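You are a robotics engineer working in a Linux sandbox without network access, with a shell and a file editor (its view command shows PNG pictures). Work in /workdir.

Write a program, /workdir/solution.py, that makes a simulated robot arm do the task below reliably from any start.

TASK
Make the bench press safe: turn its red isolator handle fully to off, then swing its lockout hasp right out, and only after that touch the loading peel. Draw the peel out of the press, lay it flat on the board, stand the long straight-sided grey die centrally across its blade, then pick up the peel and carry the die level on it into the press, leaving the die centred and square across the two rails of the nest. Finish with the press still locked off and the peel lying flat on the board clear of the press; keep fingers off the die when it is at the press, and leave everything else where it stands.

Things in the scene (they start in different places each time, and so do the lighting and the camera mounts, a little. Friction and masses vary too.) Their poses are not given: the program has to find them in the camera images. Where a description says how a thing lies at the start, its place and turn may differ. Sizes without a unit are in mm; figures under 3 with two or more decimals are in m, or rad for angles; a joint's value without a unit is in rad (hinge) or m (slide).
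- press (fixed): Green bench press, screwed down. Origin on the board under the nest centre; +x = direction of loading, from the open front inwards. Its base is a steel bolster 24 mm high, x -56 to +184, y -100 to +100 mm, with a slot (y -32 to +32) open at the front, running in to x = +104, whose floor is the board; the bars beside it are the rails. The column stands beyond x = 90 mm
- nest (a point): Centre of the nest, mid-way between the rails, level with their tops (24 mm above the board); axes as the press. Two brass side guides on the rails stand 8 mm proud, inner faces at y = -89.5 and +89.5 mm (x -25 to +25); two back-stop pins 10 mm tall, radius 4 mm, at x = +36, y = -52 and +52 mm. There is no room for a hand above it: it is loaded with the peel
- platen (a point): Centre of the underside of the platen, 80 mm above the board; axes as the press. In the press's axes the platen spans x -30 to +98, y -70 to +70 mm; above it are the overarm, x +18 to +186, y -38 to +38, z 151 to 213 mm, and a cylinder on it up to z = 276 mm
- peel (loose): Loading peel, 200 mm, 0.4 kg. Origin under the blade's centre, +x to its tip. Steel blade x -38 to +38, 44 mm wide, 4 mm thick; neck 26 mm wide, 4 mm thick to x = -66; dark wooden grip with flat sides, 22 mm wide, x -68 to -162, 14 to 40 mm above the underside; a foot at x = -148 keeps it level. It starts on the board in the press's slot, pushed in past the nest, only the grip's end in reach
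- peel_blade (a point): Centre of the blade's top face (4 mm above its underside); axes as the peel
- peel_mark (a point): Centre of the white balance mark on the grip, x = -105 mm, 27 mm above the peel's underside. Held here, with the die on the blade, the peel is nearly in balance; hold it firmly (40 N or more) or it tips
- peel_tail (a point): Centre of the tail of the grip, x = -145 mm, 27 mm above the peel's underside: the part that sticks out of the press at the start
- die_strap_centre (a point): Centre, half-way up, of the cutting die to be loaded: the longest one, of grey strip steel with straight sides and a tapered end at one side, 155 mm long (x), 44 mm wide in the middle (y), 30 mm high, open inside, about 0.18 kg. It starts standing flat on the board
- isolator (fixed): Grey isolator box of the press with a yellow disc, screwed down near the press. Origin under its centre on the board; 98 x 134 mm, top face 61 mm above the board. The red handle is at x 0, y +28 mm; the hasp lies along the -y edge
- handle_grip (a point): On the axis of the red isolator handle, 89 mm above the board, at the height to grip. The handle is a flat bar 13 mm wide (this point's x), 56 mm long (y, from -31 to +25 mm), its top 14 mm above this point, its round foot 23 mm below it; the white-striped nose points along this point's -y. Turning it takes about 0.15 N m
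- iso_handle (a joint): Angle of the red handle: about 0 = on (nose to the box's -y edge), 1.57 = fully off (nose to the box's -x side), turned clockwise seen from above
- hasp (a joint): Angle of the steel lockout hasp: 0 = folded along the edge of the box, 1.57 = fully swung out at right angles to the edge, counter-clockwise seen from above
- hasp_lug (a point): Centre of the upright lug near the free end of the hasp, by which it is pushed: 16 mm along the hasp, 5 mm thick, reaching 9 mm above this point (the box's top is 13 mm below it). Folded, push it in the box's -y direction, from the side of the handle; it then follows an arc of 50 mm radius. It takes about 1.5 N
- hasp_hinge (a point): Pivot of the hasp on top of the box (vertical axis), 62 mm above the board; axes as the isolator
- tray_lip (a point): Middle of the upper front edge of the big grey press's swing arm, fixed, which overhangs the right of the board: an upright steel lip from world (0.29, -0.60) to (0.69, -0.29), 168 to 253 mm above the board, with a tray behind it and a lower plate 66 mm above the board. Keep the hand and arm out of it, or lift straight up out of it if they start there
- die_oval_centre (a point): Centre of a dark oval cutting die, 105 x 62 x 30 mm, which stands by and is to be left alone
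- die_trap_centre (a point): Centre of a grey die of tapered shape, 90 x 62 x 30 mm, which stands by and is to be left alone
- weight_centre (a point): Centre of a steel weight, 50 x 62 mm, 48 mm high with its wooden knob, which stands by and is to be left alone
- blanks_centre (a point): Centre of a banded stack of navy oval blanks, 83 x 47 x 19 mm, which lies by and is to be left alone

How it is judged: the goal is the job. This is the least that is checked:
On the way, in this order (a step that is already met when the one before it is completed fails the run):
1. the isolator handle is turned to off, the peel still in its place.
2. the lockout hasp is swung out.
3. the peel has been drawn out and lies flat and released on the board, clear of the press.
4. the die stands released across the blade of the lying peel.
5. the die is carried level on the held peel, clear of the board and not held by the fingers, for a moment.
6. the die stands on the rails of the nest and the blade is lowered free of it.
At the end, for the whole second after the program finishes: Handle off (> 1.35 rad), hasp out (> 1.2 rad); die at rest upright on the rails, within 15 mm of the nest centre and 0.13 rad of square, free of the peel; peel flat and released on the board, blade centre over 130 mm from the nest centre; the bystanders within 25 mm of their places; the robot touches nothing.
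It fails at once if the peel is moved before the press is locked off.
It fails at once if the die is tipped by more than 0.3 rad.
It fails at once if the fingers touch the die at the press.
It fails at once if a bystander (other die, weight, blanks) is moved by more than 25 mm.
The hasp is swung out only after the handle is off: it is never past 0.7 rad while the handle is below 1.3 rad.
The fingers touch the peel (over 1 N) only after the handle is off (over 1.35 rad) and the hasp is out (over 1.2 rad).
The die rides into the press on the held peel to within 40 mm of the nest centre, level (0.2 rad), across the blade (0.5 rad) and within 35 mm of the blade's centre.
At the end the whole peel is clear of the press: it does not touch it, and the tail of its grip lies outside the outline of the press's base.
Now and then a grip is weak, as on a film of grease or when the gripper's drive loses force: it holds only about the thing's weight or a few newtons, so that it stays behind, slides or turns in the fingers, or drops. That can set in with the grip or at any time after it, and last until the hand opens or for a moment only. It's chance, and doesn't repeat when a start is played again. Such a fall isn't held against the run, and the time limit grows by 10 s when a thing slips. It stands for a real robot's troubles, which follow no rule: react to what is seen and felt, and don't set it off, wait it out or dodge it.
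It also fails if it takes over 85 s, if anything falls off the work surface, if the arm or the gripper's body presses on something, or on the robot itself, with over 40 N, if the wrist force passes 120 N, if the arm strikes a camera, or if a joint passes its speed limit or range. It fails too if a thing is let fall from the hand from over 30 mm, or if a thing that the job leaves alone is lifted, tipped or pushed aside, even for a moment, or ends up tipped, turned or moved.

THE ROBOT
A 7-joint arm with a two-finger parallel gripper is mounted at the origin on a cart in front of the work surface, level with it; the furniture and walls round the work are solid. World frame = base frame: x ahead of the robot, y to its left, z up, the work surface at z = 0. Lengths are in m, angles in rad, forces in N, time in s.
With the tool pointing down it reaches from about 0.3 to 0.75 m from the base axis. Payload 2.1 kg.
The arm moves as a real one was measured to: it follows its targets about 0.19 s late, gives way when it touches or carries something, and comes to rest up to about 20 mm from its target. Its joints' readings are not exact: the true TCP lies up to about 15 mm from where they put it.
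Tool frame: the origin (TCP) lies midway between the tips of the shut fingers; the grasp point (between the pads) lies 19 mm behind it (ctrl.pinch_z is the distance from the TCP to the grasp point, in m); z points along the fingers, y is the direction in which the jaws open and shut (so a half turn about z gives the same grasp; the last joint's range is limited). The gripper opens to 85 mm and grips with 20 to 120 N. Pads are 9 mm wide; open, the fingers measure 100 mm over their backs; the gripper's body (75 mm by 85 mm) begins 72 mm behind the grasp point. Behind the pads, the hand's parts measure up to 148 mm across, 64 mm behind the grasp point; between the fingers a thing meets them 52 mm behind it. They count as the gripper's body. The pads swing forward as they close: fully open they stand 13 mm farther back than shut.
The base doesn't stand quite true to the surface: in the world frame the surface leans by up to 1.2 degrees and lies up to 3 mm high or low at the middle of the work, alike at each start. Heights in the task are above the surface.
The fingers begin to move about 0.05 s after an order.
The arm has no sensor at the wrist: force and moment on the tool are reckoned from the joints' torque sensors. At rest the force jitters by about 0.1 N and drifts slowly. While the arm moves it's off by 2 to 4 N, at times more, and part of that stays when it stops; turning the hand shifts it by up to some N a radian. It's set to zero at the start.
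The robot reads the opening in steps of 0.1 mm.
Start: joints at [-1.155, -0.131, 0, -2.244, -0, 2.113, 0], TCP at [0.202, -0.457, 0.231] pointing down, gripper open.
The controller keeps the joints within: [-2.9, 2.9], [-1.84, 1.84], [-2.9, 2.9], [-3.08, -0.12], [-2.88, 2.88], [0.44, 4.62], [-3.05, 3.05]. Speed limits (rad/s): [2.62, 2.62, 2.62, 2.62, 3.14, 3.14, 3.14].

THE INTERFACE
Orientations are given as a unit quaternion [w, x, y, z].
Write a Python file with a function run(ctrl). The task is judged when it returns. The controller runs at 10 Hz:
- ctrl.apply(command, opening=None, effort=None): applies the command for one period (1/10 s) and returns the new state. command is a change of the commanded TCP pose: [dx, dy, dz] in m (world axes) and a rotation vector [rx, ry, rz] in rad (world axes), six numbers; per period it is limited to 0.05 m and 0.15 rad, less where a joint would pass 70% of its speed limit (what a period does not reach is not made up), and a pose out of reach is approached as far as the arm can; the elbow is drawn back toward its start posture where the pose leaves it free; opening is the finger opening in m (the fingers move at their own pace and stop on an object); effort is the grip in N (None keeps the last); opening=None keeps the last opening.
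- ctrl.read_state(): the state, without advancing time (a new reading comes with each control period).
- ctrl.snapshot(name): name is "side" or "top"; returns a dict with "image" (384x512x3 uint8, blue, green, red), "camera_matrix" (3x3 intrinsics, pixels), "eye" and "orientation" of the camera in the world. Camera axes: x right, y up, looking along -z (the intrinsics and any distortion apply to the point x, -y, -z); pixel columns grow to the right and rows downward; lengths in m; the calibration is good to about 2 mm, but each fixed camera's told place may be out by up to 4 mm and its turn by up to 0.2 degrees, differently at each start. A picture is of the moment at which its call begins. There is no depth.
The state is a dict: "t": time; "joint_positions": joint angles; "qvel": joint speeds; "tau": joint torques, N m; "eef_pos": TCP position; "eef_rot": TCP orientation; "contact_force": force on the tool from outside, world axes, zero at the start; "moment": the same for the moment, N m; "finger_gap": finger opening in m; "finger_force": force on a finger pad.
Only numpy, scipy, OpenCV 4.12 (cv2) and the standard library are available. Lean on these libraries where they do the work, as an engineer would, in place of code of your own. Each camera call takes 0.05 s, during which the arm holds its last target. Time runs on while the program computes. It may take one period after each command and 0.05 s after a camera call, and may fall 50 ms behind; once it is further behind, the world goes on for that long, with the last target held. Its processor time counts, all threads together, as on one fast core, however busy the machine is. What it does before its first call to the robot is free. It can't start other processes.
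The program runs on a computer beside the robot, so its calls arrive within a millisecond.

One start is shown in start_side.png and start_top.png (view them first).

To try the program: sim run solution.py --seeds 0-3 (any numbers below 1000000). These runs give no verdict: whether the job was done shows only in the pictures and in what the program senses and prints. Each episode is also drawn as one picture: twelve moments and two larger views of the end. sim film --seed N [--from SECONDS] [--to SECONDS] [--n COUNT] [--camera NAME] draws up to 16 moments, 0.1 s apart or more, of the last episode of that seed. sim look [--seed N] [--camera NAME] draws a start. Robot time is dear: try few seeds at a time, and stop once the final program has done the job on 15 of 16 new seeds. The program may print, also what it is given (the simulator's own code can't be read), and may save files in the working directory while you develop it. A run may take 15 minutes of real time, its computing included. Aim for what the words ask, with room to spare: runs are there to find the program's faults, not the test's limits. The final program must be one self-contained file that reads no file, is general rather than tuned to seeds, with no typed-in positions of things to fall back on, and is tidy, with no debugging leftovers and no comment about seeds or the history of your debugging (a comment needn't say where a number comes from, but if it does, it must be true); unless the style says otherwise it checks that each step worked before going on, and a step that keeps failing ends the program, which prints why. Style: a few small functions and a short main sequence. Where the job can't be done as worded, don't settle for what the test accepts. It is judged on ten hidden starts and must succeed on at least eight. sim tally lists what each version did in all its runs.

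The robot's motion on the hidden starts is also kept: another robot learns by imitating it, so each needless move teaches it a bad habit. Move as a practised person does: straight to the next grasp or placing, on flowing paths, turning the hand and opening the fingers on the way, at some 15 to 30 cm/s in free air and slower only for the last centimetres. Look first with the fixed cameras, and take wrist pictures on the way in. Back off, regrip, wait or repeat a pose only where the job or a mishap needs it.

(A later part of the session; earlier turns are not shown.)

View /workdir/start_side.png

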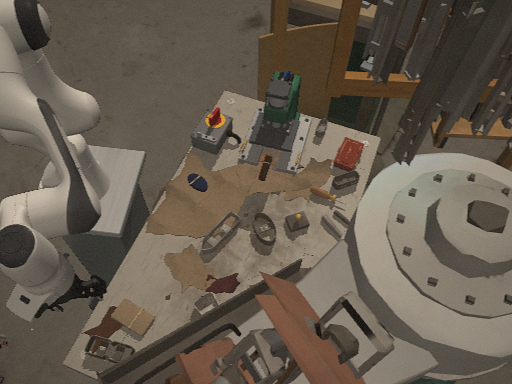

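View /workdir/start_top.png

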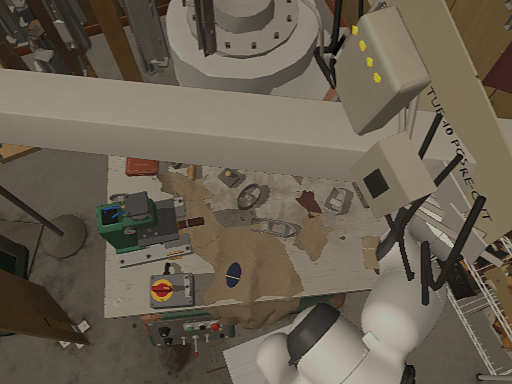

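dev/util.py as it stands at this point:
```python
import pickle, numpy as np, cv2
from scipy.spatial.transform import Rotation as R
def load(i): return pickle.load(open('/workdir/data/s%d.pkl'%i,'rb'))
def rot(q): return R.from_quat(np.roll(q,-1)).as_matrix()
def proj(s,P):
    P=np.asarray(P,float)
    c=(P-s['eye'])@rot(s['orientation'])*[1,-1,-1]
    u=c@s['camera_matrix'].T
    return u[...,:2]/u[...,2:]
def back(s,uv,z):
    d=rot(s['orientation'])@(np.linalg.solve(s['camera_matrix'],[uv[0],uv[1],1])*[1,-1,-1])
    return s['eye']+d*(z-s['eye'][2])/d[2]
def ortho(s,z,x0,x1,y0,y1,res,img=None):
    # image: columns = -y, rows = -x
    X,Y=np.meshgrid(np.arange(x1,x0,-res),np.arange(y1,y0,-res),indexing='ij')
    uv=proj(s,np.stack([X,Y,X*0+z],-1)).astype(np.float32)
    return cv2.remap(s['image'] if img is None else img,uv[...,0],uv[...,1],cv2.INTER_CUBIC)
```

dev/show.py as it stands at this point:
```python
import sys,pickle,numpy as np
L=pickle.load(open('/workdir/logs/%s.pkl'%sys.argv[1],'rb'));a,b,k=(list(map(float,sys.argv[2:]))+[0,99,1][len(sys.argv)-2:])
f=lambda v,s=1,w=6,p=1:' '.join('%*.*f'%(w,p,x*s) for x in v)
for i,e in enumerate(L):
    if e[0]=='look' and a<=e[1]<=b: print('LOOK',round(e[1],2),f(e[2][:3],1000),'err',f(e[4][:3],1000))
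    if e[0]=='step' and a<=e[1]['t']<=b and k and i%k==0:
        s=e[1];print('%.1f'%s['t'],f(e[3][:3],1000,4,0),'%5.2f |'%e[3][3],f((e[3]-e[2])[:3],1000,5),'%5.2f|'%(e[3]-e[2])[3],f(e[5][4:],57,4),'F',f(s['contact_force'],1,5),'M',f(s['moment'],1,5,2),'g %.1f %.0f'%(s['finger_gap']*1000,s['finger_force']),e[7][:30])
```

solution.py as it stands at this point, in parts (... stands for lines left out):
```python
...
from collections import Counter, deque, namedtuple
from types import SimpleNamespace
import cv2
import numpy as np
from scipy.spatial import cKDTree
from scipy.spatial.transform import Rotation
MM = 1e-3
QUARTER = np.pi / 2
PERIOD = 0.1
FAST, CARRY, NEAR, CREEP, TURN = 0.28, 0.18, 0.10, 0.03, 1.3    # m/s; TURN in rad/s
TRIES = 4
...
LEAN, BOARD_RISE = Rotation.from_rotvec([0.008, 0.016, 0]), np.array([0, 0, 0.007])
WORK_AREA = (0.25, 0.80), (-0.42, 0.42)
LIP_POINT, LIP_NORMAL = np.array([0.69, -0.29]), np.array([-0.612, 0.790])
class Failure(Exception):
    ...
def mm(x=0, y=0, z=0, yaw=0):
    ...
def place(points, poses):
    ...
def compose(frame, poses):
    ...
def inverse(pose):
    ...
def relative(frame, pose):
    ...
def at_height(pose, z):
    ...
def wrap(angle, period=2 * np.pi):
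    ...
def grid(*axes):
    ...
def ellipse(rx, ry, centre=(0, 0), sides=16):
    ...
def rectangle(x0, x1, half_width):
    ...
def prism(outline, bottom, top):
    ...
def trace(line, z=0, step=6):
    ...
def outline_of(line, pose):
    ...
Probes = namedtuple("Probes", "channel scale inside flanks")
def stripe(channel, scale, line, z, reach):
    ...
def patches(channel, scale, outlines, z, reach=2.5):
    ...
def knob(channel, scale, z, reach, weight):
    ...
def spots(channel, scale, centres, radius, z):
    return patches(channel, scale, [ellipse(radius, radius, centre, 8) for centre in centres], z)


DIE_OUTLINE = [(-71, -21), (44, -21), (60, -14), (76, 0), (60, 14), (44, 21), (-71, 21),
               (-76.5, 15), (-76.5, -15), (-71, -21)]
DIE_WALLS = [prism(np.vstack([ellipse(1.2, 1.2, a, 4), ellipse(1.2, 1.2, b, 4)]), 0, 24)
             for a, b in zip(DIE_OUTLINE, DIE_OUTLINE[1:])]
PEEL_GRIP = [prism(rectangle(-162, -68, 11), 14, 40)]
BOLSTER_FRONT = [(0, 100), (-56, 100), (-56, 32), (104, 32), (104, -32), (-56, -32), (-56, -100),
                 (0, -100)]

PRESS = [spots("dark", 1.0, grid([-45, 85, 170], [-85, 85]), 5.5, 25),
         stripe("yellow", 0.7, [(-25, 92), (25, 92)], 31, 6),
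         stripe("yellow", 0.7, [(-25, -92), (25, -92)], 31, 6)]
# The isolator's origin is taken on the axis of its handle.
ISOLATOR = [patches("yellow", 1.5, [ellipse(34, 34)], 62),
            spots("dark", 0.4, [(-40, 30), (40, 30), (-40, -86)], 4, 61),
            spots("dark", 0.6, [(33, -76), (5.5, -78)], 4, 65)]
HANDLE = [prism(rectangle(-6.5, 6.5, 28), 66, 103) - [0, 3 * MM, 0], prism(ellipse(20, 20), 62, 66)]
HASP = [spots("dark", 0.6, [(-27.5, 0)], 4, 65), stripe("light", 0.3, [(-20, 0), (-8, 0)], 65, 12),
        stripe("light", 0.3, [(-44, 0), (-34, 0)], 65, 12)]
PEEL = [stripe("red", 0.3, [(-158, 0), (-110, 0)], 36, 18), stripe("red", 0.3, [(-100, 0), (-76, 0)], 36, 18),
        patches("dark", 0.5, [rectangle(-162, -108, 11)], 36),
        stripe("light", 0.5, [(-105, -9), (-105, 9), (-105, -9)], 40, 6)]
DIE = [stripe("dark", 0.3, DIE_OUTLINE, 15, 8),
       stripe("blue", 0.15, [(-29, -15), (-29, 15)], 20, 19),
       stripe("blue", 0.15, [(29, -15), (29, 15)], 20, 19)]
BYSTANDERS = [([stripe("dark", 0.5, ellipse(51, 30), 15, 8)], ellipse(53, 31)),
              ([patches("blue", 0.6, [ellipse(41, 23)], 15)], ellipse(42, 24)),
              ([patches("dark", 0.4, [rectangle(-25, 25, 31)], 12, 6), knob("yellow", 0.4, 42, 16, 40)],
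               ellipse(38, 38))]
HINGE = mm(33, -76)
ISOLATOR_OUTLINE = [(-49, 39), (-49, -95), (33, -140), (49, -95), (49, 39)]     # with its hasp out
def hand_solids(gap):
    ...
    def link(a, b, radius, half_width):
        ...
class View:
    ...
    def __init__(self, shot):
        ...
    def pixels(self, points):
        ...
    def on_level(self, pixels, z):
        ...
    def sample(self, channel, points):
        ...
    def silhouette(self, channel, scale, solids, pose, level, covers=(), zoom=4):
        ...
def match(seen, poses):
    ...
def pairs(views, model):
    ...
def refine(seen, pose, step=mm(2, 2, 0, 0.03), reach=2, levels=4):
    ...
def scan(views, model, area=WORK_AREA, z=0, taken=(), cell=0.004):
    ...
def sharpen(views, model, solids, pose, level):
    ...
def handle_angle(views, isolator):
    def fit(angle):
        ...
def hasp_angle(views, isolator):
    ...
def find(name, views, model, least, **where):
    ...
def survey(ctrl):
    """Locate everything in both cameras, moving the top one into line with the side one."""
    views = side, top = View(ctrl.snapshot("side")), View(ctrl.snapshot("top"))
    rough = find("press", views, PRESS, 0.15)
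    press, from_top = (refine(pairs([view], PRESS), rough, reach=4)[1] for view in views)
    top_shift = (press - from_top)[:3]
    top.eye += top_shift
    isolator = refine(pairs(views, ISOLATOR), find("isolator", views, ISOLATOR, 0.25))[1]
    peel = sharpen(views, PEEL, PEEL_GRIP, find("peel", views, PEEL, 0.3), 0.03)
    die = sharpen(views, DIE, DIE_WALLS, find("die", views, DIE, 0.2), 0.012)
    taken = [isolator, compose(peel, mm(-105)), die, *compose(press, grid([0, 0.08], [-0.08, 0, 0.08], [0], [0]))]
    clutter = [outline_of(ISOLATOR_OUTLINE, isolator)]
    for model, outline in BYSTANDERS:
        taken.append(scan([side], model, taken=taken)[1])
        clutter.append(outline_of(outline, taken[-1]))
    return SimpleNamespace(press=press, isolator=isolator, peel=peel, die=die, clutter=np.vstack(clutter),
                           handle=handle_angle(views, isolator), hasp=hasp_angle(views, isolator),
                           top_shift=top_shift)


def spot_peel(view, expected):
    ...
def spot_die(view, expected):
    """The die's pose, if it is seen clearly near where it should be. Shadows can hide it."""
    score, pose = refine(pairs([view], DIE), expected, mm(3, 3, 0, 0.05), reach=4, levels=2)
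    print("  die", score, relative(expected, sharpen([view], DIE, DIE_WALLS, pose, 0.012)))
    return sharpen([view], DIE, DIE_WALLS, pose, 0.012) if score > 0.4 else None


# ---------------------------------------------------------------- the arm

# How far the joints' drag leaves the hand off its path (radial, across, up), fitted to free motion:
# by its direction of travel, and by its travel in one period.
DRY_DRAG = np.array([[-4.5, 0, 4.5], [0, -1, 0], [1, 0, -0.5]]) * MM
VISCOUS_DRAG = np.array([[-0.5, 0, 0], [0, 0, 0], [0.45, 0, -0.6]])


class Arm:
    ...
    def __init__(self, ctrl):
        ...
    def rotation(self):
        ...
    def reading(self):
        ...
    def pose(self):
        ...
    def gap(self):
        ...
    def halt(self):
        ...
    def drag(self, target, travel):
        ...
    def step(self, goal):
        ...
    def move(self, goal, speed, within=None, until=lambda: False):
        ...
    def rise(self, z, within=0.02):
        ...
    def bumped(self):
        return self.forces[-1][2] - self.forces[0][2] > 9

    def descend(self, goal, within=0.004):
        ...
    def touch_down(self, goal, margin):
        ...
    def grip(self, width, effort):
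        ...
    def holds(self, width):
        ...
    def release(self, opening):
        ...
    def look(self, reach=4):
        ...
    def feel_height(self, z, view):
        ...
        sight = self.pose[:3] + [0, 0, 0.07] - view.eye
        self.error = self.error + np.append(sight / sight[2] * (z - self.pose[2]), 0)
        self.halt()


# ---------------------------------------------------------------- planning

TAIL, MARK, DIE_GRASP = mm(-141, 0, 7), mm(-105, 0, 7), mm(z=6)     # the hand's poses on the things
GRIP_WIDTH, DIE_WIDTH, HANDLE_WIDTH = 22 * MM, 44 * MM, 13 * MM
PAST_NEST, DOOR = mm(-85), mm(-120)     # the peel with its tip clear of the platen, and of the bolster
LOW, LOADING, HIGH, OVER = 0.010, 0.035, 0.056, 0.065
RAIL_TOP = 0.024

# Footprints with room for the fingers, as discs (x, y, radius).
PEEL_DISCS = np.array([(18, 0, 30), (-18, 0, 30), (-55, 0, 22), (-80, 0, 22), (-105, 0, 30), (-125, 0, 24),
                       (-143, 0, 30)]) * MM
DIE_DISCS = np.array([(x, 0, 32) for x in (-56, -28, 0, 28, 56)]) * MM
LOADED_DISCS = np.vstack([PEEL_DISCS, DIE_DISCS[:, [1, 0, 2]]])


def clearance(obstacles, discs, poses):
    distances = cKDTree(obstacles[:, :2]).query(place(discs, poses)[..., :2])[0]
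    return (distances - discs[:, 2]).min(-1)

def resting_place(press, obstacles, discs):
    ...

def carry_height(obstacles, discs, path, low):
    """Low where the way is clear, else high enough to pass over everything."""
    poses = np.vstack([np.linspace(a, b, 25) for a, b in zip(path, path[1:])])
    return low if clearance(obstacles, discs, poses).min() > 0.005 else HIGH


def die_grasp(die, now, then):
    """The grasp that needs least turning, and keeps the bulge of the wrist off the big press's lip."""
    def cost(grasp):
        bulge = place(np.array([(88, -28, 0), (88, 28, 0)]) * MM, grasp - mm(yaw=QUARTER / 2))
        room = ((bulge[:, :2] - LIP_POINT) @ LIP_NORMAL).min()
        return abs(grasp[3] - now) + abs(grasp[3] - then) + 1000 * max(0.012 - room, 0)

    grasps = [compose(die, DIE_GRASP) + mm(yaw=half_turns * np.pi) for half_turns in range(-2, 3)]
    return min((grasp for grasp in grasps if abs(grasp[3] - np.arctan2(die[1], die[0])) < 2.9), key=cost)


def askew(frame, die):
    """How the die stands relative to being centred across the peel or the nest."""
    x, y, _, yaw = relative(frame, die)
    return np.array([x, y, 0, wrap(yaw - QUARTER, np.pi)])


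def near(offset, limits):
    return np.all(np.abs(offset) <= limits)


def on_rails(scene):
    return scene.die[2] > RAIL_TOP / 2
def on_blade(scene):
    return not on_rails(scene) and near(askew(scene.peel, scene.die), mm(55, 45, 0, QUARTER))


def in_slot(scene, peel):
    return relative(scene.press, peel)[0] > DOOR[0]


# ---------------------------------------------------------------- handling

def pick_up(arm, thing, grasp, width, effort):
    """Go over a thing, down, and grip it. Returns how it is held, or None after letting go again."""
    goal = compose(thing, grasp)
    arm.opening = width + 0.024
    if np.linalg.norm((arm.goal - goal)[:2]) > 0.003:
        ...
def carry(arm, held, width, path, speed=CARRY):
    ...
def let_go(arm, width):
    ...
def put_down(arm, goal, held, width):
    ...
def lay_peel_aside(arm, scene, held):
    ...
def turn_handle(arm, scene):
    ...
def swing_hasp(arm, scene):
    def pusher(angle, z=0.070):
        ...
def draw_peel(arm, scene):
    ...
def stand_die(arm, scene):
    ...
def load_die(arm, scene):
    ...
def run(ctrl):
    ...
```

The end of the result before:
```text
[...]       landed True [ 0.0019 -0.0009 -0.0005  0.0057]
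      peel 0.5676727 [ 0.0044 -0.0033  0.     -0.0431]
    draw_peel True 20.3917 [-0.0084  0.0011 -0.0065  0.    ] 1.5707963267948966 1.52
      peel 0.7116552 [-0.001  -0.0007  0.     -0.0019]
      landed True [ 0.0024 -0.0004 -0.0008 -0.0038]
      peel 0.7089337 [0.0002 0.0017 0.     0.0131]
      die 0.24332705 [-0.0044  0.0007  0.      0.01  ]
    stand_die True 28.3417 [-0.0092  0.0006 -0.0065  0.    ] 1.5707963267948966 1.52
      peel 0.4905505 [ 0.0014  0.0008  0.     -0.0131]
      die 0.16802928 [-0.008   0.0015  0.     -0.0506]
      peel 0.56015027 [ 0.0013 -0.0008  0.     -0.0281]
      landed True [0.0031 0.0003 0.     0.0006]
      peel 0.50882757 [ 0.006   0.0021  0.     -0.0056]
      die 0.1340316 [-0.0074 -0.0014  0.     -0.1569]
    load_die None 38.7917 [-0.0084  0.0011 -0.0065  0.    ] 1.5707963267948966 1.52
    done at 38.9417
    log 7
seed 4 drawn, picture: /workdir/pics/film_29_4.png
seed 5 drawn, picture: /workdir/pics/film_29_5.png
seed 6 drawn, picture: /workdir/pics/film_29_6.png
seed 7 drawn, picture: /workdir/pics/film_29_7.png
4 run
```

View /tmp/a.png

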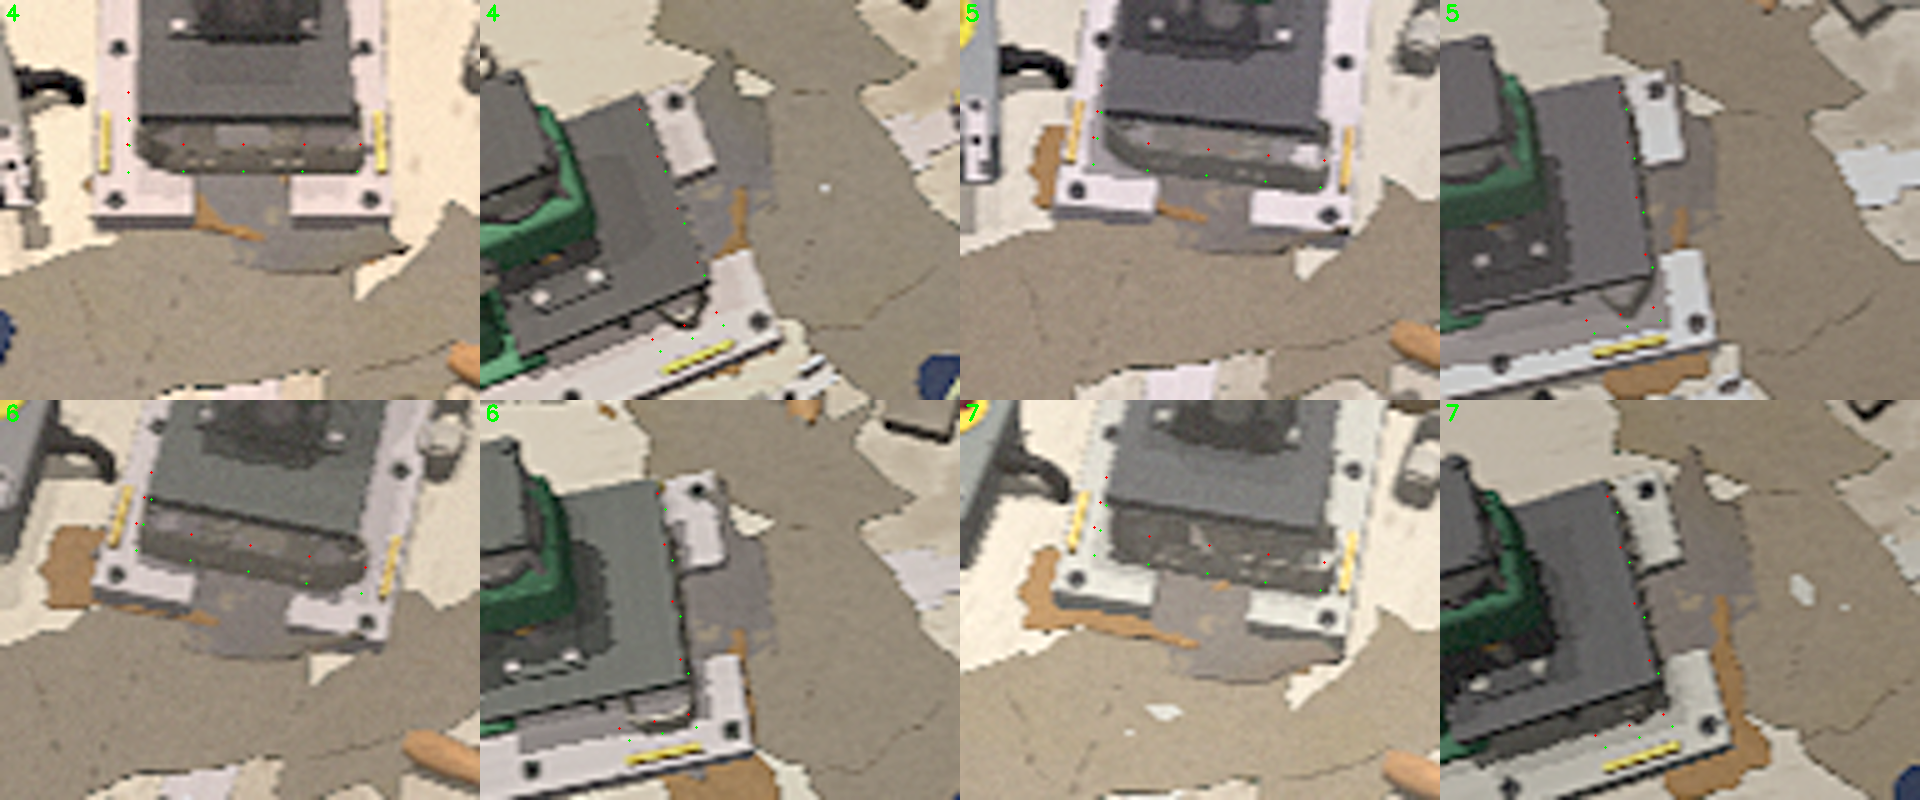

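```bash
cd /workdir; python3 - <<'E'
s=open('solution.py').read()
def rep(a,b):
    global s
    assert s.count(a)==1,(a,s.count(a)); s=s.replace(a,b)
rep('''BOLSTER_FRONT =''','''PLATEN = prism(rectangle(-30, 98, 70), 80, 92)
RAIL_TOP = 0.024
BOLSTER_FRONT =''')
rep("RAIL_TOP = 0.024\n\n# Foot","\n# Foot")
rep('''# ---------------------------------------------------------------- the arm
''','''def spot_seated_die(view, press):
    """The die's pose, if it is seen on the rails, where the platen hides its back."""
    def fit(pose, step, reach):
        walls = [place(wall, pose) for wall in DIE_WALLS]
        outline = view.silhouette("dark", 0.4, walls, pose, 0.012, [place(PLATEN, press)])
        return refine([(view, outline)], pose, step, reach)

    guesses = compose(press, grid([0, -0.02, -0.04], [0], [RAIL_TOP], [-QUARTER, QUARTER]))
    score, pose = max((fit(guess, mm(2, 2, 0, 0.03), (4, 6, 0, 4)) for guess in guesses), key=lambda hit: hit[0])
    print("  seated", score, askew(press, pose))
    return pose if score > 0.25 else None


def peel_pitch(view, peel):
    """How far the peel, held at its mark and meant to be level at this pose, has tipped."""
    def fit(pitch):
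        pivot = mm(-105, 0, 27)[:3]
        grip = place(Rotation.from_rotvec([0, pitch, 0]).apply(PEEL_GRIP[0] - pivot) + pivot, peel)
        outline = view.silhouette("dark", 0.6, [grip], peel, 0.03)
        tail = outline.inside[:, 0] < -0.145
        probes = outline._replace(inside=outline.inside[tail], flanks=[outline.flanks[0][tail]])
        return refine([(view, probes)], peel, mm(0, 1), reach=3, levels=1)[0]

    return max(np.arange(-0.3, 0.31, 0.03), key=fit)


# ---------------------------------------------------------------- the arm
''')
open('solution.py','w').write(s)
E
cat > dev/t4.py <<'E'
import sys,pickle,time;sys.path.insert(0,'/workdir')
from solution import *
np.set_printoptions(suppress=True,linewidth=200,precision=4)
for n in sys.argv[1].split(','):
  L=pickle.load(open('/workdir/logs/%s.pkl'%n,'rb'));sc=[e for e in L if e[0]=='scene'][0][1];T=[e for e in L if e[0]=='truth']
  pics=[e for e in L if e[0]=='pic'];print('log',n)
  if T:
    V=[View(s) for s in T[0][1:]];V[1].eye+=sc['top_shift']
    t=time.time();spot_seated_die(V[0],sc['press']);print('  t',time.time()-t,'hasp',hasp_angle(V[1:],sc['isolator']),hasp_angle(V[:1],sc['isolator']),'handle',handle_angle(V,sc['isolator']),'false die',scan(V,DIE))
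  print('  empty:',end='');spot_seated_die(View(pics[0][2]),sc['press'])
  for e in L:
    if e[0]=='pic': shot=e[2];st=e[3]
    if e[0]=='step' and 'grip<pick_up<load_die' in e[7]: g=e[3];goal=e[2]
    if e[0]=='look' and st['finger_force']>30 and st['finger_gap']<.03:
        held=MARK+relative(goal,g)*[1,0,1,0];p=e[2]+e[4]-e[3]
        t=time.time();print('  pitch %.2f'%peel_pitch(View(shot),compose(p,inverse(held))),time.time()-t)
E
python3 dev/t4.py 2,3,4,5,6,7
```

```text
log 2
  empty:  seated 0.35555106 [-0.0067  0.0054  0.      0.0638]
  pitch 0.09 0.013910293579101562
  pitch 0.09 0.012744665145874023
log 3
  empty:  seated 0.27230167 [-0.0152  0.0057  0.      0.0938]
  pitch 0.12 0.013635635375976562
  pitch 0.03 0.013228893280029297
log 4
  seated 0.6659623 [-0.0018 -0.0026  0.      0.0113]
  t 0.11106371879577637 hasp 1.56 1.56 handle 1.56 false die (np.float32(0.33133832), array([ 0.4501,  0.198 ,  0.    , -1.5282]))
  empty:  seated 0.40850055 [-0.0062  0.0027  0.     -0.0112]
  pitch 0.09 0.013471841812133789
  pitch 0.06 0.012794971466064453
log 5
  seated 0.7210622 [-0.0061 -0.003   0.     -0.0225]
  t 0.10724949836730957 hasp 1.56 1.56 handle 1.56 false die (np.float32(0.33881947), array([ 0.4241,  0.298 ,  0.    , -3.1432]))
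  empty:  seated 0.4579948 [-0.0062  0.0025  0.      0.0112]
  pitch 0.06 0.013863086700439453
  pitch 0.09 0.01278543472290039
log 6
  seated 0.6390901 [-0.0063 -0.0018  0.     -0.0038]
  t 0.0860297679901123 hasp 1.58 1.54 handle 1.52 false die (np.float32(0.23370261), array([0.5371, 0.1849, 0.    , 2.955 ]))
  empty:  seated 0.42106873 [-0.0062  0.0097  0.     -0.0113]
  pitch 0.15 0.014499187469482422
  pitch 0.09 0.01321554183959961
log 7
  seated 0.54982007 [-0.005  -0.0056  0.     -0.0263]
  t 0.09981203079223633 hasp 1.58 1.56 handle 1.56 false die (np.float32(0.25156033), array([0.4872, 0.3619, 0.    , 1.46  ]))
  empty:  seated 0.3005054 [-0.0068  0.0011  0.     -0.1162]
  pitch 0.06 0.013550281524658203
  pitch 0.03 0.01309967041015625
```

```bash
cd /workdir; cat > dev/t5.py <<'E'
import sys,pickle,time;sys.path.insert(0,'/workdir')
from solution import *
import solution
np.set_printoptions(suppress=True,linewidth=220,precision=2)
for n in sys.argv[1].split(','):
  L=pickle.load(open('/workdir/logs/%s.pkl'%n,'rb'));sc=[e for e in L if e[0]=='scene'][0][1];pics=[e for e in L if e[0]=='pic']
  print('log',n,'flat pitch',peel_pitch(View(pics[0][2]),sc['peel']))
  S=[e for e in L if e[0]=='step' and 'load_die' in e[7] and e[1]['finger_force']>30][:48]
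  z0=S[0][3][2];out=[]
  for e in S:
    s=e[1];M=s['moment']+np.cross([0,0,.191-.02],s['contact_force']);a=e[3][3];out.append(((e[3][2]-z0)*1000,M@[-np.sin(a),np.cos(a),0]*100,s['contact_force'][2]))
  for r in np.array(out).T: print(' '.join('%3.0f'%x for x in r))
E
python3 dev/t5.py 3,4,5,6,7
```

```text
log 3 flat pitch 0.08999999999999964
  0  -0  -0   0   1   5  12  21  28  31  31  32  33  33  33  33  33  33  33  33  34  35  35  35  35  34  34  33  33  33  33  34  34  33  30  26  21  17  15  14  13  13  13  13  10   7   6   5
 30  19  20  22  40  52  25  27  48  12  14  -3  14  28  28  32  33  21 -16  12  24  18  13   7  14  21  24  31   5  38  18  23  19  20  15  61  26  30  28  42  33  45  68  46  56  64  38  21
 -2   1   1  -3  -7  -8  -7  -7  -7  -7  -7  -7  -6  -6  -5  -6  -6  -6  -6  -6  -8  -5  -6  -5  -6  -5  -7  -5  -6  -6  -6  -6  -6  -5  -5  -4  -3  -3  -2  -3  -3  -3  -3  -2  -3  -4  -5  -5
log 4 flat pitch 0.059999999999999665
  0  -0  -0   0   2   6  13  21  28  31  32  32  32  33  34  34  34  34  35  35  35  34  34  34  33  33  33  33  33  33  33  34  34  34  34  32  28  22  16  14  13  13  13  13  12  11  10  10
 82  72  63  63  79  87  62  80  79  73 111 118 124 103 142 131 123 125 114 135 131  98 144 143 128 114 117 133 111 134 127 125 122 114 116 121 131 117 114  99 107 104  93  70  66  68  68  71
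 -1   3   1  -3  -5  -7  -9  -8  -8  -8  -6  -6  -6  -7  -5  -6  -6  -6  -6  -6  -6  -7  -6  -5  -5  -6  -7  -6  -7  -5  -6  -6  -6  -7  -6  -6  -4  -4  -2  -2  -2  -2  -3  -4  -4  -4  -4  -4
log 5 flat pitch 0.059999999999999665
  0  -0  -0   0   2   5  12  20  27  31  31  31  31  33  34  35  36  37  37  37  36  36  35  35  34  34  34  35  35  35  35  35  33  31  26  21  17  15  14  13  14  13  12   9   7   6   6   7
  5  -2  -9  -5  -4   5  -7   3 -14  -3  12  26  18  22  12  10  11  19   9  -3  15   1  22  31  17  20  11  32  28  36  28  17  30  38  37  19  19  -1  -2  -2   4   5  16  11  -6   3  10  13
 -2   2   2  -2  -6  -7  -9  -7  -7  -7  -6  -6  -6  -5  -6  -7  -6  -6  -7  -7  -6  -8  -5  -5  -6  -6  -7  -5  -5  -5  -5  -6  -5  -4  -4  -4  -3  -5  -4  -4  -4  -4  -3  -4  -5  -4  -4  -3
log 6 flat pitch 0.11999999999999961
  0  -0  -0   0   2   5  12  21  28  31  31  31  32  35  36  37  37  36  36  35  34  34  34  34  34  34  35  35  35  35  35  34  31  26  21  17  15  14  14  14  14  13  11   8   6   5   6   8
  4  -1  -4 -10  19  27  28  22  24  23  25  32  32  26  20  23  26  26  36  32  33  28  32  36  24  27  28  32  29  35  35  33  39  35  24  17  10  19  13  14  10  20  26  17  15  11   9  20
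 -0   0   0  -5  -7  -8  -8  -8  -7  -7  -7  -5  -6  -7  -9  -8  -7  -7  -5  -6  -6  -7  -6  -6  -7  -7  -7  -6  -7  -5  -5  -5  -5  -5  -4  -3  -3  -2  -3  -4  -4  -3  -3  -4  -5  -5  -5  -3
log 7 flat pitch 0.059999999999999665
  0  -0  -0   0   2   6  13  22  29  32  32  33  34  35  36  36  36  35  35  35  34  34  34  35  35  35  34  34  35  35  35  35  33  31  26  21  17  14  13  13  13  13  11   8   7   6   7   8
-15 -16 -22 -21  13  30  14  21  15  11   3  13  10   4   3   9  12   6  -4   4   7   4   5  -2  -1  -6  11  12   6  12  10   4   6   9   1  -6 -13 -22 -17 -20 -18  -1   3   5   5  18   4  -2
 -1   2   2  -2  -6  -7  -7  -5  -6  -5  -6  -6  -6  -5  -6  -6  -6  -6  -4  -5  -6  -5  -6  -5  -5  -5  -6  -5  -5  -6  -6  -6  -5  -4  -4  -4  -3  -2  -2  -2  -2  -3  -3  -4  -4  -5  -4  -3
```

```bash
cd /workdir; python3 - <<'E'
s=open('solution.py').read()
def rep(a,b):
    global s
    assert s.count(a)==1,(a,s.count(a)); s=s.replace(a,b)
rep("prism(rectangle(-162, -68, 11), 14, 40)","prism(rectangle(-160, -72, 11), 15, 40)")
rep("top_shift=top_shift)","top_shift=top_shift, first_view=side)")
a=s.index("def spot_seated_die");b=s.index("def peel_pitch")
s=s[:a]+'''def spot_seated_die(view, scene):
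    """The die's pose, if it is seen on the rails, where the platen hides its back."""
    def fit(guess):
        walls = [place(wall, guess) for wall in DIE_WALLS]
        outline = view.silhouette("dark", 0.4, walls, guess, 0.012, [place(PLATEN, scene.press)])
        return *refine([(view, outline)], guess, mm(2, 2, 0, 0.03), reach=(4, 6, 0, 4)), outline

    guesses = compose(scene.press, grid([0, -0.02, -0.04], [0], [RAIL_TOP], [-QUARTER, QUARTER]))
    score, pose, outline = max(map(fit, guesses), key=lambda hit: hit[0])
    when_empty = match([(scene.first_view, outline)], [pose])[0]
    print("  seated", score, when_empty, askew(scene.press, pose))
    return pose if score > max(0.3, when_empty + 0.12) else None


'''+s[b:]
a=s.index("def die_grasp");b=s.index("def askew")
s=s[:a]+'''def die_grasp(die, obstacles, now, then):
    """The hand's pose on the die: central and with little turning from yaw `now` to yaw `then`,
    unless the fingers need room or the bulge of the wrist would come near the big press's lip."""
    def cost(grasp):
        hand = compose(die, grasp)
        bulge = place(np.array([(88, -28, 0), (88, 28, 0)]) * MM, hand - mm(yaw=QUARTER / 2))
        cramped = (max(0.012 - ((bulge[:, :2] - LIP_POINT) @ LIP_NORMAL).min(), 0)
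                   + max(0.003 - clearance(obstacles, FINGER_DISCS, hand), 0))
        return abs(hand[3] - now) + abs(hand[3] - then) + 300 * abs(grasp[0]) + 2000 * cramped

    grasps = grid([0, -0.024, 0.024], [0], [0.006], np.arange(-2, 3) * np.pi)
    return min(grasps[abs(die[3] + grasps[:, 3] - np.arctan2(die[1], die[0])) < 2.9], key=cost)


'''+s[b:]
rep("TAIL, MARK, DIE_GRASP = mm(-141, 0, 7), mm(-105, 0, 7), mm(z=6)     # the hand's poses on the things","TAIL, MARK = mm(-141, 0, 7), mm(-105, 0, 7)     # the hand's poses on the peel")
rep("LOADED_DISCS = np","FINGER_DISCS = np.array([(0, -37, 7), (0, 37, 7)]) * MM\nLOADED_DISCS = np")
rep('''        return self.forces[-1][2] - self.forces[0][2] > 9
''','''        change = self.forces[-1] - self.forces[0]
        return change[2] > 9 or np.linalg.norm(change[:2]) > 14
''')
s=s[:s.index("# ---------------------------------------------------------------- handling")]
s+='''def in_the_way(scene):
    """Outlines of what stands on the board, with room for the fingers beside the die."""
    if on_rails(scene) or on_blade(scene):
        return scene.clutter
    return np.vstack([scene.clutter, outline_of(DIE_OUTLINE, scene.die), outline_of(ellipse(8, 40), scene.die)])


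# ---------------------------------------------------------------- handling

def pick_up(arm, thing, grasp, width, effort):
    """Go over a thing, down, and grip it. Returns how it is held, or None after letting go again."""
    goal = compose(thing, grasp)
    arm.opening = width + 0.024
    if np.linalg.norm((arm.goal - goal)[:2]) > 0.003:
        arm.move(at_height(goal, OVER), FAST, within=0.015)
        arm.look()
    if arm.descend(goal) and arm.grip(width, effort):
        return compose(grasp, relative(goal, arm.pose) * [1, 0, 1, 0])      # the jaws centre and square it
    let_go(arm, width)
    return None


def carry(arm, held, width, path, speed=CARRY):
    """Take a held thing along a path of (pose, height, within). False as soon as it is lost or snags."""
    def trouble():
        return not arm.holds(width) or arm.bumped()

    arm.anchored = False
    return all(arm.move(compose(at_height(pose, height), held), speed, within, trouble)
               for pose, height, within in path)


def carried(arm, held):
    return compose(arm.pose, inverse(held))


def let_go(arm, width):
    arm.release(width + 0.022)
    arm.rise(OVER)


def put_down(arm, goal, held, width):
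    """Set a held thing down at `goal` and let go. Returns where it was felt to land, or None."""
    landed = arm.gap > 2 * MM and arm.touch_down(compose(goal, held), 0.008) and arm.holds(width)
    pose = carried(arm, held)
    print("  landed", landed, relative(goal, pose))
    let_go(arm, width)
    return at_height(pose, goal[2]) if landed and abs(pose[2] - goal[2]) < 0.007 else None


def lay_peel_aside(arm, scene, held):
    """Take the held peel out of the press, lay it on the board and check that it lies there."""
    peel, obstacles = compose(arm.goal, inverse(held)), in_the_way(scene)
    rest = resting_place(scene.press, obstacles, PEEL_DISCS if on_rails(scene) else LOADED_DISCS)
    past, door = compose(scene.press, [PAST_NEST, DOOR]) if in_slot(scene, peel) else (peel, peel)
    if relative(past, peel)[0] < 0:
        past = peel
    height = carry_height(obstacles, PEEL_DISCS, [past, door, rest], LOW)
    path = [(peel, LOW, None), (past, LOW, None if height == LOW else 0.015), (door, height, None), (rest, height, 0.015)]
    if not carry(arm, held, GRIP_WIDTH, path):
        rest = at_height(carried(arm, held), 0)
    put_down(arm, rest, held, GRIP_WIDTH)
    view = arm.look()
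    seen = spot_peel(view, rest)
    scene.peel = spot_peel(view, at_height(peel, 0)) if seen is None else seen


def peel_is_level(arm, held):
    view = arm.look()
    pitch = peel_pitch(view, carried(arm, held))
    print("  pitch", pitch)
    return abs(pitch) < 0.13 and spot_peel(view, carried(arm, held)) is not None


# ---------------------------------------------------------------- the steps
# Each checks its outcome and records it in the scene. A pose of None means "lost from sight".

def turn_handle(arm, scene):
    off = at_height(scene.isolator, 0.070)
    on = off + mm(yaw=QUARTER - scene.handle)

    def at_the_stop():
        return arm.pose[3] < off[3] + 0.1 and abs(arm.state["qvel"][6]) < 0.1

    arm.opening = 0.032
    arm.move(at_height(on, 0.14), FAST, within=0.08)
    arm.look(reach=15)
    arm.move(at_height(on, 0.14), FAST, within=0.015)
    view, turned = arm.look(), False
    if arm.touch_down(at_height(on, FOOT_TOP), 0.018):
        arm.feel_height(FOOT_TOP, view)
        arm.anchored = False
        arm.move(on, NEAR, within=0.005)
        if arm.grip(HANDLE_WIDTH, 70):
            arm.move(off - mm(yaw=0.1), NEAR, within=0, until=at_the_stop)
            turned = at_the_stop() and arm.holds(HANDLE_WIDTH)
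    arm.release(max(0.034, arm.gap + 0.01))
    arm.rise(0.122, within=0.012)
    scene.handle = QUARTER if turned else handle_angle([arm.look()], scene.isolator)


def swing_hasp(arm, scene):
    def pusher(angle, z=0.070):
        return at_height(compose(compose(scene.isolator, HINGE) + mm(yaw=angle), mm(-50, 10)), z)

    start, end = max(scene.hasp - 0.3, -0.25), QUARTER + 0.08
    arm.opening = 0
    arm.move(pusher(start, 0.115), CARRY, within=0.015)
    arm.look()
    if arm.descend(pusher(start), within=0.006):
        for angle in np.linspace(start, end, int((end - start) / 0.11) + 1)[1:]:
            arm.move(pusher(angle), NEAR)
        arm.move(arm.goal, NEAR, within=0.005)
    arm.rise(0.110)
    arm.opening = GRIP_WIDTH + 0.024
    arm.move(at_height(compose(scene.peel, TAIL), 0.105), FAST, within=0.02)    # from here the hasp is in view
    scene.hasp = hasp_angle([arm.look()], scene.isolator)


def draw_peel(arm, scene):
    loaded = on_blade(scene)
    held = pick_up(arm, scene.peel, MARK if loaded else TAIL, GRIP_WIDTH, 90)
    if held is None:
        scene.peel = None
        return
    lay_peel_aside(arm, scene, held)
    if loaded:
        scene.die = None


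def stand_die(arm, scene):
    obstacles = np.vstack([scene.clutter, outline_of(rectangle(-162, -66, 11), scene.peel)])
    grasp = die_grasp(scene.die, obstacles, arm.goal[3], scene.peel[3] - QUARTER)
    across = mm(z=4, yaw=-QUARTER - grasp[3])
    held, landed = pick_up(arm, scene.die, grasp, DIE_WIDTH, 60), None
    if held is not None:
        goal = compose(scene.peel, across)
        height = carry_height(obstacles, DIE_DISCS, [scene.die, goal], 0.025)
        if carry(arm, held, DIE_WIDTH, [(scene.die, height, 0.02), (goal, height, 0.015)], FAST):
            scene.peel = first_of(spot_peel(arm.look(), scene.peel), scene.peel)
            landed = put_down(arm, compose(scene.peel, across), held, DIE_WIDTH)
        else:
            put_down(arm, at_height(carried(arm, held), 0), held, DIE_WIDTH)
    view = arm.look()
    scene.die = first_of(spot_die(view, first_of(landed, scene.die)), landed)
    if landed is not None:
        scene.peel = spot_peel(view, scene.peel)


def load_die(arm, scene):
    peel, leeway = scene.peel, mm(15, 4, 0, 0.06)
    held = pick_up(arm, peel, MARK, GRIP_WIDTH, 85)
    if held is None:
        scene.peel = None
        return
    if on_rails(scene):         # it was left off centre: slide the blade under it again
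        under = compose(scene.press, np.clip(askew(scene.press, scene.die), -leeway - mm(45), leeway))
        way_in = [peel] if in_slot(scene, peel) else [peel, compose(scene.press, DOOR)]
        carry(arm, held, GRIP_WIDTH, [(pose, LOW, 0.006) for pose in [*way_in, under]], NEAR)
        peel = under
    aim = np.clip(inverse(askew(peel, scene.die)), -leeway, leeway)
    door, nest = compose(scene.press, [DOOR + aim * [0, 1, 0, 1], aim])
    way_in = [peel] if in_slot(scene, peel) else [peel, door]
    if not (carry(arm, held, GRIP_WIDTH, [(pose, LOADING, 0.018) for pose in way_in]) and peel_is_level(arm, held)):
        carry(arm, held, GRIP_WIDTH, [(peel, LOADING, 0.01)], NEAR)
    elif (carry(arm, held, GRIP_WIDTH, [(nest, LOADING, 0.003)], NEAR) and peel_is_level(arm, held)
          and carry(arm, held, GRIP_WIDTH, [(nest, LOW, 0.005)], NEAR / 2)):
        scene.die = at_height(compose(nest, relative(peel, scene.die)), RAIL_TOP)
        lay_peel_aside(arm, scene, held)
        arm.move(at_height(compose(scene.press, ASIDE), 0.12), FAST, within=0.03)
        scene.die = spot_seated_die(arm.look(), scene)
        return
    put_down(arm, at_height(carried(arm, held), 0), held, GRIP_WIDTH)
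    scene.peel = scene.die = None


def look_again(arm, scene):
    """After a mishap, take the arm and its shadow off the board, and find the peel and the die afresh."""
    arm.rise(0.12, within=0.04)
    arm.move(np.append(arm.home[:3], 0), FAST, within=0.05)
    views = side, top = arm.look(), View(arm.ctrl.snapshot("top"))
    top.eye += scene.top_shift
    scene.peel = sharpen(views, PEEL, PEEL_GRIP, find("peel", views, PEEL, 0.3), 0.03)
    scene.die = spot_seated_die(side, scene)
    if scene.die is None:
        scene.die = sharpen(views, DIE, DIE_WALLS, find("die", views, DIE, 0.2, taken=scene.fixtures), 0.012)
        if on_blade(scene):
            scene.die = sharpen(views, DIE, DIE_WALLS, scene.die + mm(z=4), 0.012)


def next_step(scene):
    """What the job needs next, or None once it is done."""
    if scene.handle < 1.45:
        return turn_handle
    if scene.hasp < 1.35:
        return swing_hasp
    if scene.peel is None or scene.die is None:
        return look_again
    clear = relative(scene.press, scene.peel)[0] < -0.142
    if on_rails(scene):
        if not near(askew(scene.press, scene.die), mm(10, 12, 0, 0.09)):
            return load_die
        return None if clear else draw_peel
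    if near(askew(scene.peel, scene.die), mm(12, 9, 0, 0.1)):
        return load_die
    roomy = clearance(in_the_way(scene), LOADED_DISCS, scene.peel) > -0.005
    return stand_die if clear and roomy else draw_peel


def run(ctrl):
    try:
        scene = survey(ctrl)
        arm, tries = Arm(ctrl), Counter()
        while step := next_step(scene):
            tries[step] += 1
            if tries[step] > TRIES:
                raise Failure(f"{step.__name__} has not worked in {TRIES} tries")
            print(f"{arm.state['t']:5.1f} s  {step.__name__}")
            step(arm, scene)
        print("done: the press is locked off, the die is in the nest and the peel lies clear")
    except Failure as reason:
        print("stopped:", reason)
'''
rep("LOW, LOADING, HIGH","ASIDE = mm(-275, 150)                   # the hand where it does not hide the nest\nLOW, LOADING, HIGH")
rep("RAIL_TOP = 0.024\n","RAIL_TOP, FOOT_TOP = 0.024, 0.0655      # the fingertips find their height on the handle's round foot\n")
rep('''def near(offset''','''def first_of(*poses):
    return next((pose for pose in poses if pose is not None), None)


def near(offset''')
rep('''    taken = [isolator, compose(peel, mm(-105)), die, *compose(press, grid([0, 0.08], [-0.08, 0, 0.08], [0], [0]))]
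''','''    fixtures = [*compose(isolator, [mm(), mm(0, -60)]), *compose(press, grid([0, 0.07, 0.14], [-0.08, 0, 0.08], [0], [0]))]
    taken = [*fixtures, compose(peel, mm(-105)), die]
''')
rep("top_shift=top_shift,","fixtures=fixtures, top_shift=top_shift,")
open('solution.py','w').write(s)
s=open('dev/t4.py').read()
s=s.replace("spot_seated_die(V[0],sc['press'])","spot_seated_die(V[0],S)").replace("  pics=[e","  S=SimpleNamespace(**sc);S.first_view=View([e for e in L if e[0]=='pic'][0][2])\n  pics=[e")
s=s.replace("  print('  empty:',end='');spot_seated_die(View(pics[0][2]),sc['press'])","  for k in(6,7): print('  empty:',end='');spot_seated_die(View(pics[k][2]),S)")
open('dev/t4.py','w').write(s)
E
python3 dev/t4.py 2,3,4,5,6,7; cd dev; python3 - <<'E'
import sys;sys.path.insert(0,'/workdir')
from solution import *
import util
class C:
    def __init__(s,d): s.d=d
    def snapshot(s,n): return s.d[n][0]
P=[]
for i in range(20):
    s=survey(C(util.load(i)));P.append(peel_pitch(s.first_view,s.peel));print(die_grasp(s.die,s.clutter,1.4,0).round(3),s.die[3].round(2),s.clutter[-32:].mean(0)[:2].round(2),end=';')
print(np.round(P,2))
E
```

```text
log 2
  empty:  seated 0.27828497 0.33089077 [-0.0067  0.0046  0.      0.0938]
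  empty:  seated 0.36260486 0.36744758 [-0.0065  0.0059  0.      0.0337]
  pitch -0.00 0.017954349517822266
  pitch -0.03 0.013738155364990234
log 3
  empty:  seated 0.25966805 0.2493987 [ 0.0144  0.0051  0.     -0.0637]
  empty:  seated 0.22883132 0.1180172 [-0.0127 -0.0107  0.     -0.0862]
  pitch 0.03 0.014885902404785156
  pitch -0.06 0.014321327209472656
log 4
  seated 0.6659623 0.14273034 [-0.0018 -0.0026  0.      0.0113]
  t 0.11756396293640137 hasp 1.56 1.56 handle 1.56 false die (np.float32(0.33133832), array([ 0.4501,  0.198 ,  0.    , -1.5282]))
  empty:  seated 0.13717362 0.1997801 [-0.0507 -0.0057  0.     -0.0825]
  empty:  seated 0.38942108 0.39340162 [-0.0064  0.0021  0.      0.0188]
  pitch -0.06 0.015659809112548828
  pitch -0.03 0.0152740478515625
log 5
  seated 0.7210622 0.38047862 [-0.0061 -0.003   0.     -0.0225]
  t 0.10423946380615234 hasp 1.56 1.56 handle 1.56 false die (np.float32(0.33881947), array([ 0.4241,  0.298 ,  0.    , -3.1432]))
  empty:  seated 0.29608032 0.31201383 [-0.0068 -0.0095  0.      0.0825]
  empty:  seated 0.42683145 0.45781305 [-0.0062  0.0023  0.      0.015 ]
  pitch -0.06 0.01638627052307129
  pitch -0.03 0.014362812042236328
log 6
  seated 0.6390901 0.3973333 [-0.0063 -0.0018  0.     -0.0038]
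  t 0.11400437355041504 hasp 1.58 1.54 handle 1.52 false die (np.float32(0.23370261), array([0.5371, 0.1849, 0.    , 2.955 ]))
  empty:  seated 0.31361228 0.36396602 [-0.0069  0.0094  0.      0.0488]
  empty:  seated 0.15147154 0.17679586 [-0.0016  0.0098  0.      0.0037]
  pitch 0.06 0.014405012130737305
  pitch -0.03 0.012995243072509766
log 7
  seated 0.54982007 0.1211244 [-0.005  -0.0056  0.     -0.0263]
  t 0.08751654624938965 hasp 1.58 1.56 handle 1.56 false die (np.float32(0.25156033), array([0.4872, 0.3619, 0.    , 1.46  ]))
  empty:  seated 0.2921938 0.24479452 [-0.0076  0.0043  0.      0.0938]
  empty:  seated 0.28847003 0.29709297 [-0.0071  0.0009  0.     -0.1162]
  pitch -0.09 0.012584686279296875
  pitch -0.03 0.01169896125793457
[0.    0.    0.006 0.   ] -0.19 [ 0.68 -0.03];[ 0.     0.     0.006 -3.142] 3.03 [0.74 0.01];[0.    0.    0.006 0.   ] -0.69 [0.69 0.01];[0.    0.    0.006 0.   ] 1.92 [ 0.71 -0.  ];[0.    0.    0.006 0.   ] -0.11 [ 0.71 -0.02];[ 0.     0.     0.006 -3.142] 2.88 [ 0.72 -0.  ];[ 0.     0.     0.006 -3.142] 2.73 [ 0.73 -0.01];[ 0.     0.     0.006 -3.142] 2.43 [0.71 0.01];[0.    0.    0.006 0.   ] 0.0 [0.74 0.  ];[0.    0.    0.006 0.   ] 0.68 [0.7 0. ];[ 0.     0.     0.006 -3.142] 2.53 [ 0.72 -0.04];[0.    0.    0.006 3.142] -1.7 [ 0.68 -0.01];[0.    0.    0.006 3.142] -2.72 [0.68 0.04];[ 0.     0.     0.006 -3.142] 2.79 [ 0.71 -0.  ];[0.    0.    0.006 0.   ] 2.16 [ 0.71 -0.03];[0.    0.    0.006 0.   ] -0.0 [0.7  0.02];[0.    0.    0.006 3.142] -2.13 [ 0.71 -0.02];[0.    0.    0.006 3.142] -2.78 [ 0.73 -0.  ];[0.    0.    0.006 3.142] -2.44 [ 0.68 -0.03];[0.    0.    0.006 0.   ] 1.62 [0.69 0.  ];[ 0.03  0.03  0.09  0.06  0.03 -0.   -0.03  0.03 -0.06  0.03  0.03 -0.03
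  0.06 -0.03  0.03  0.12  0.06  0.03 -0.    0.09]
```

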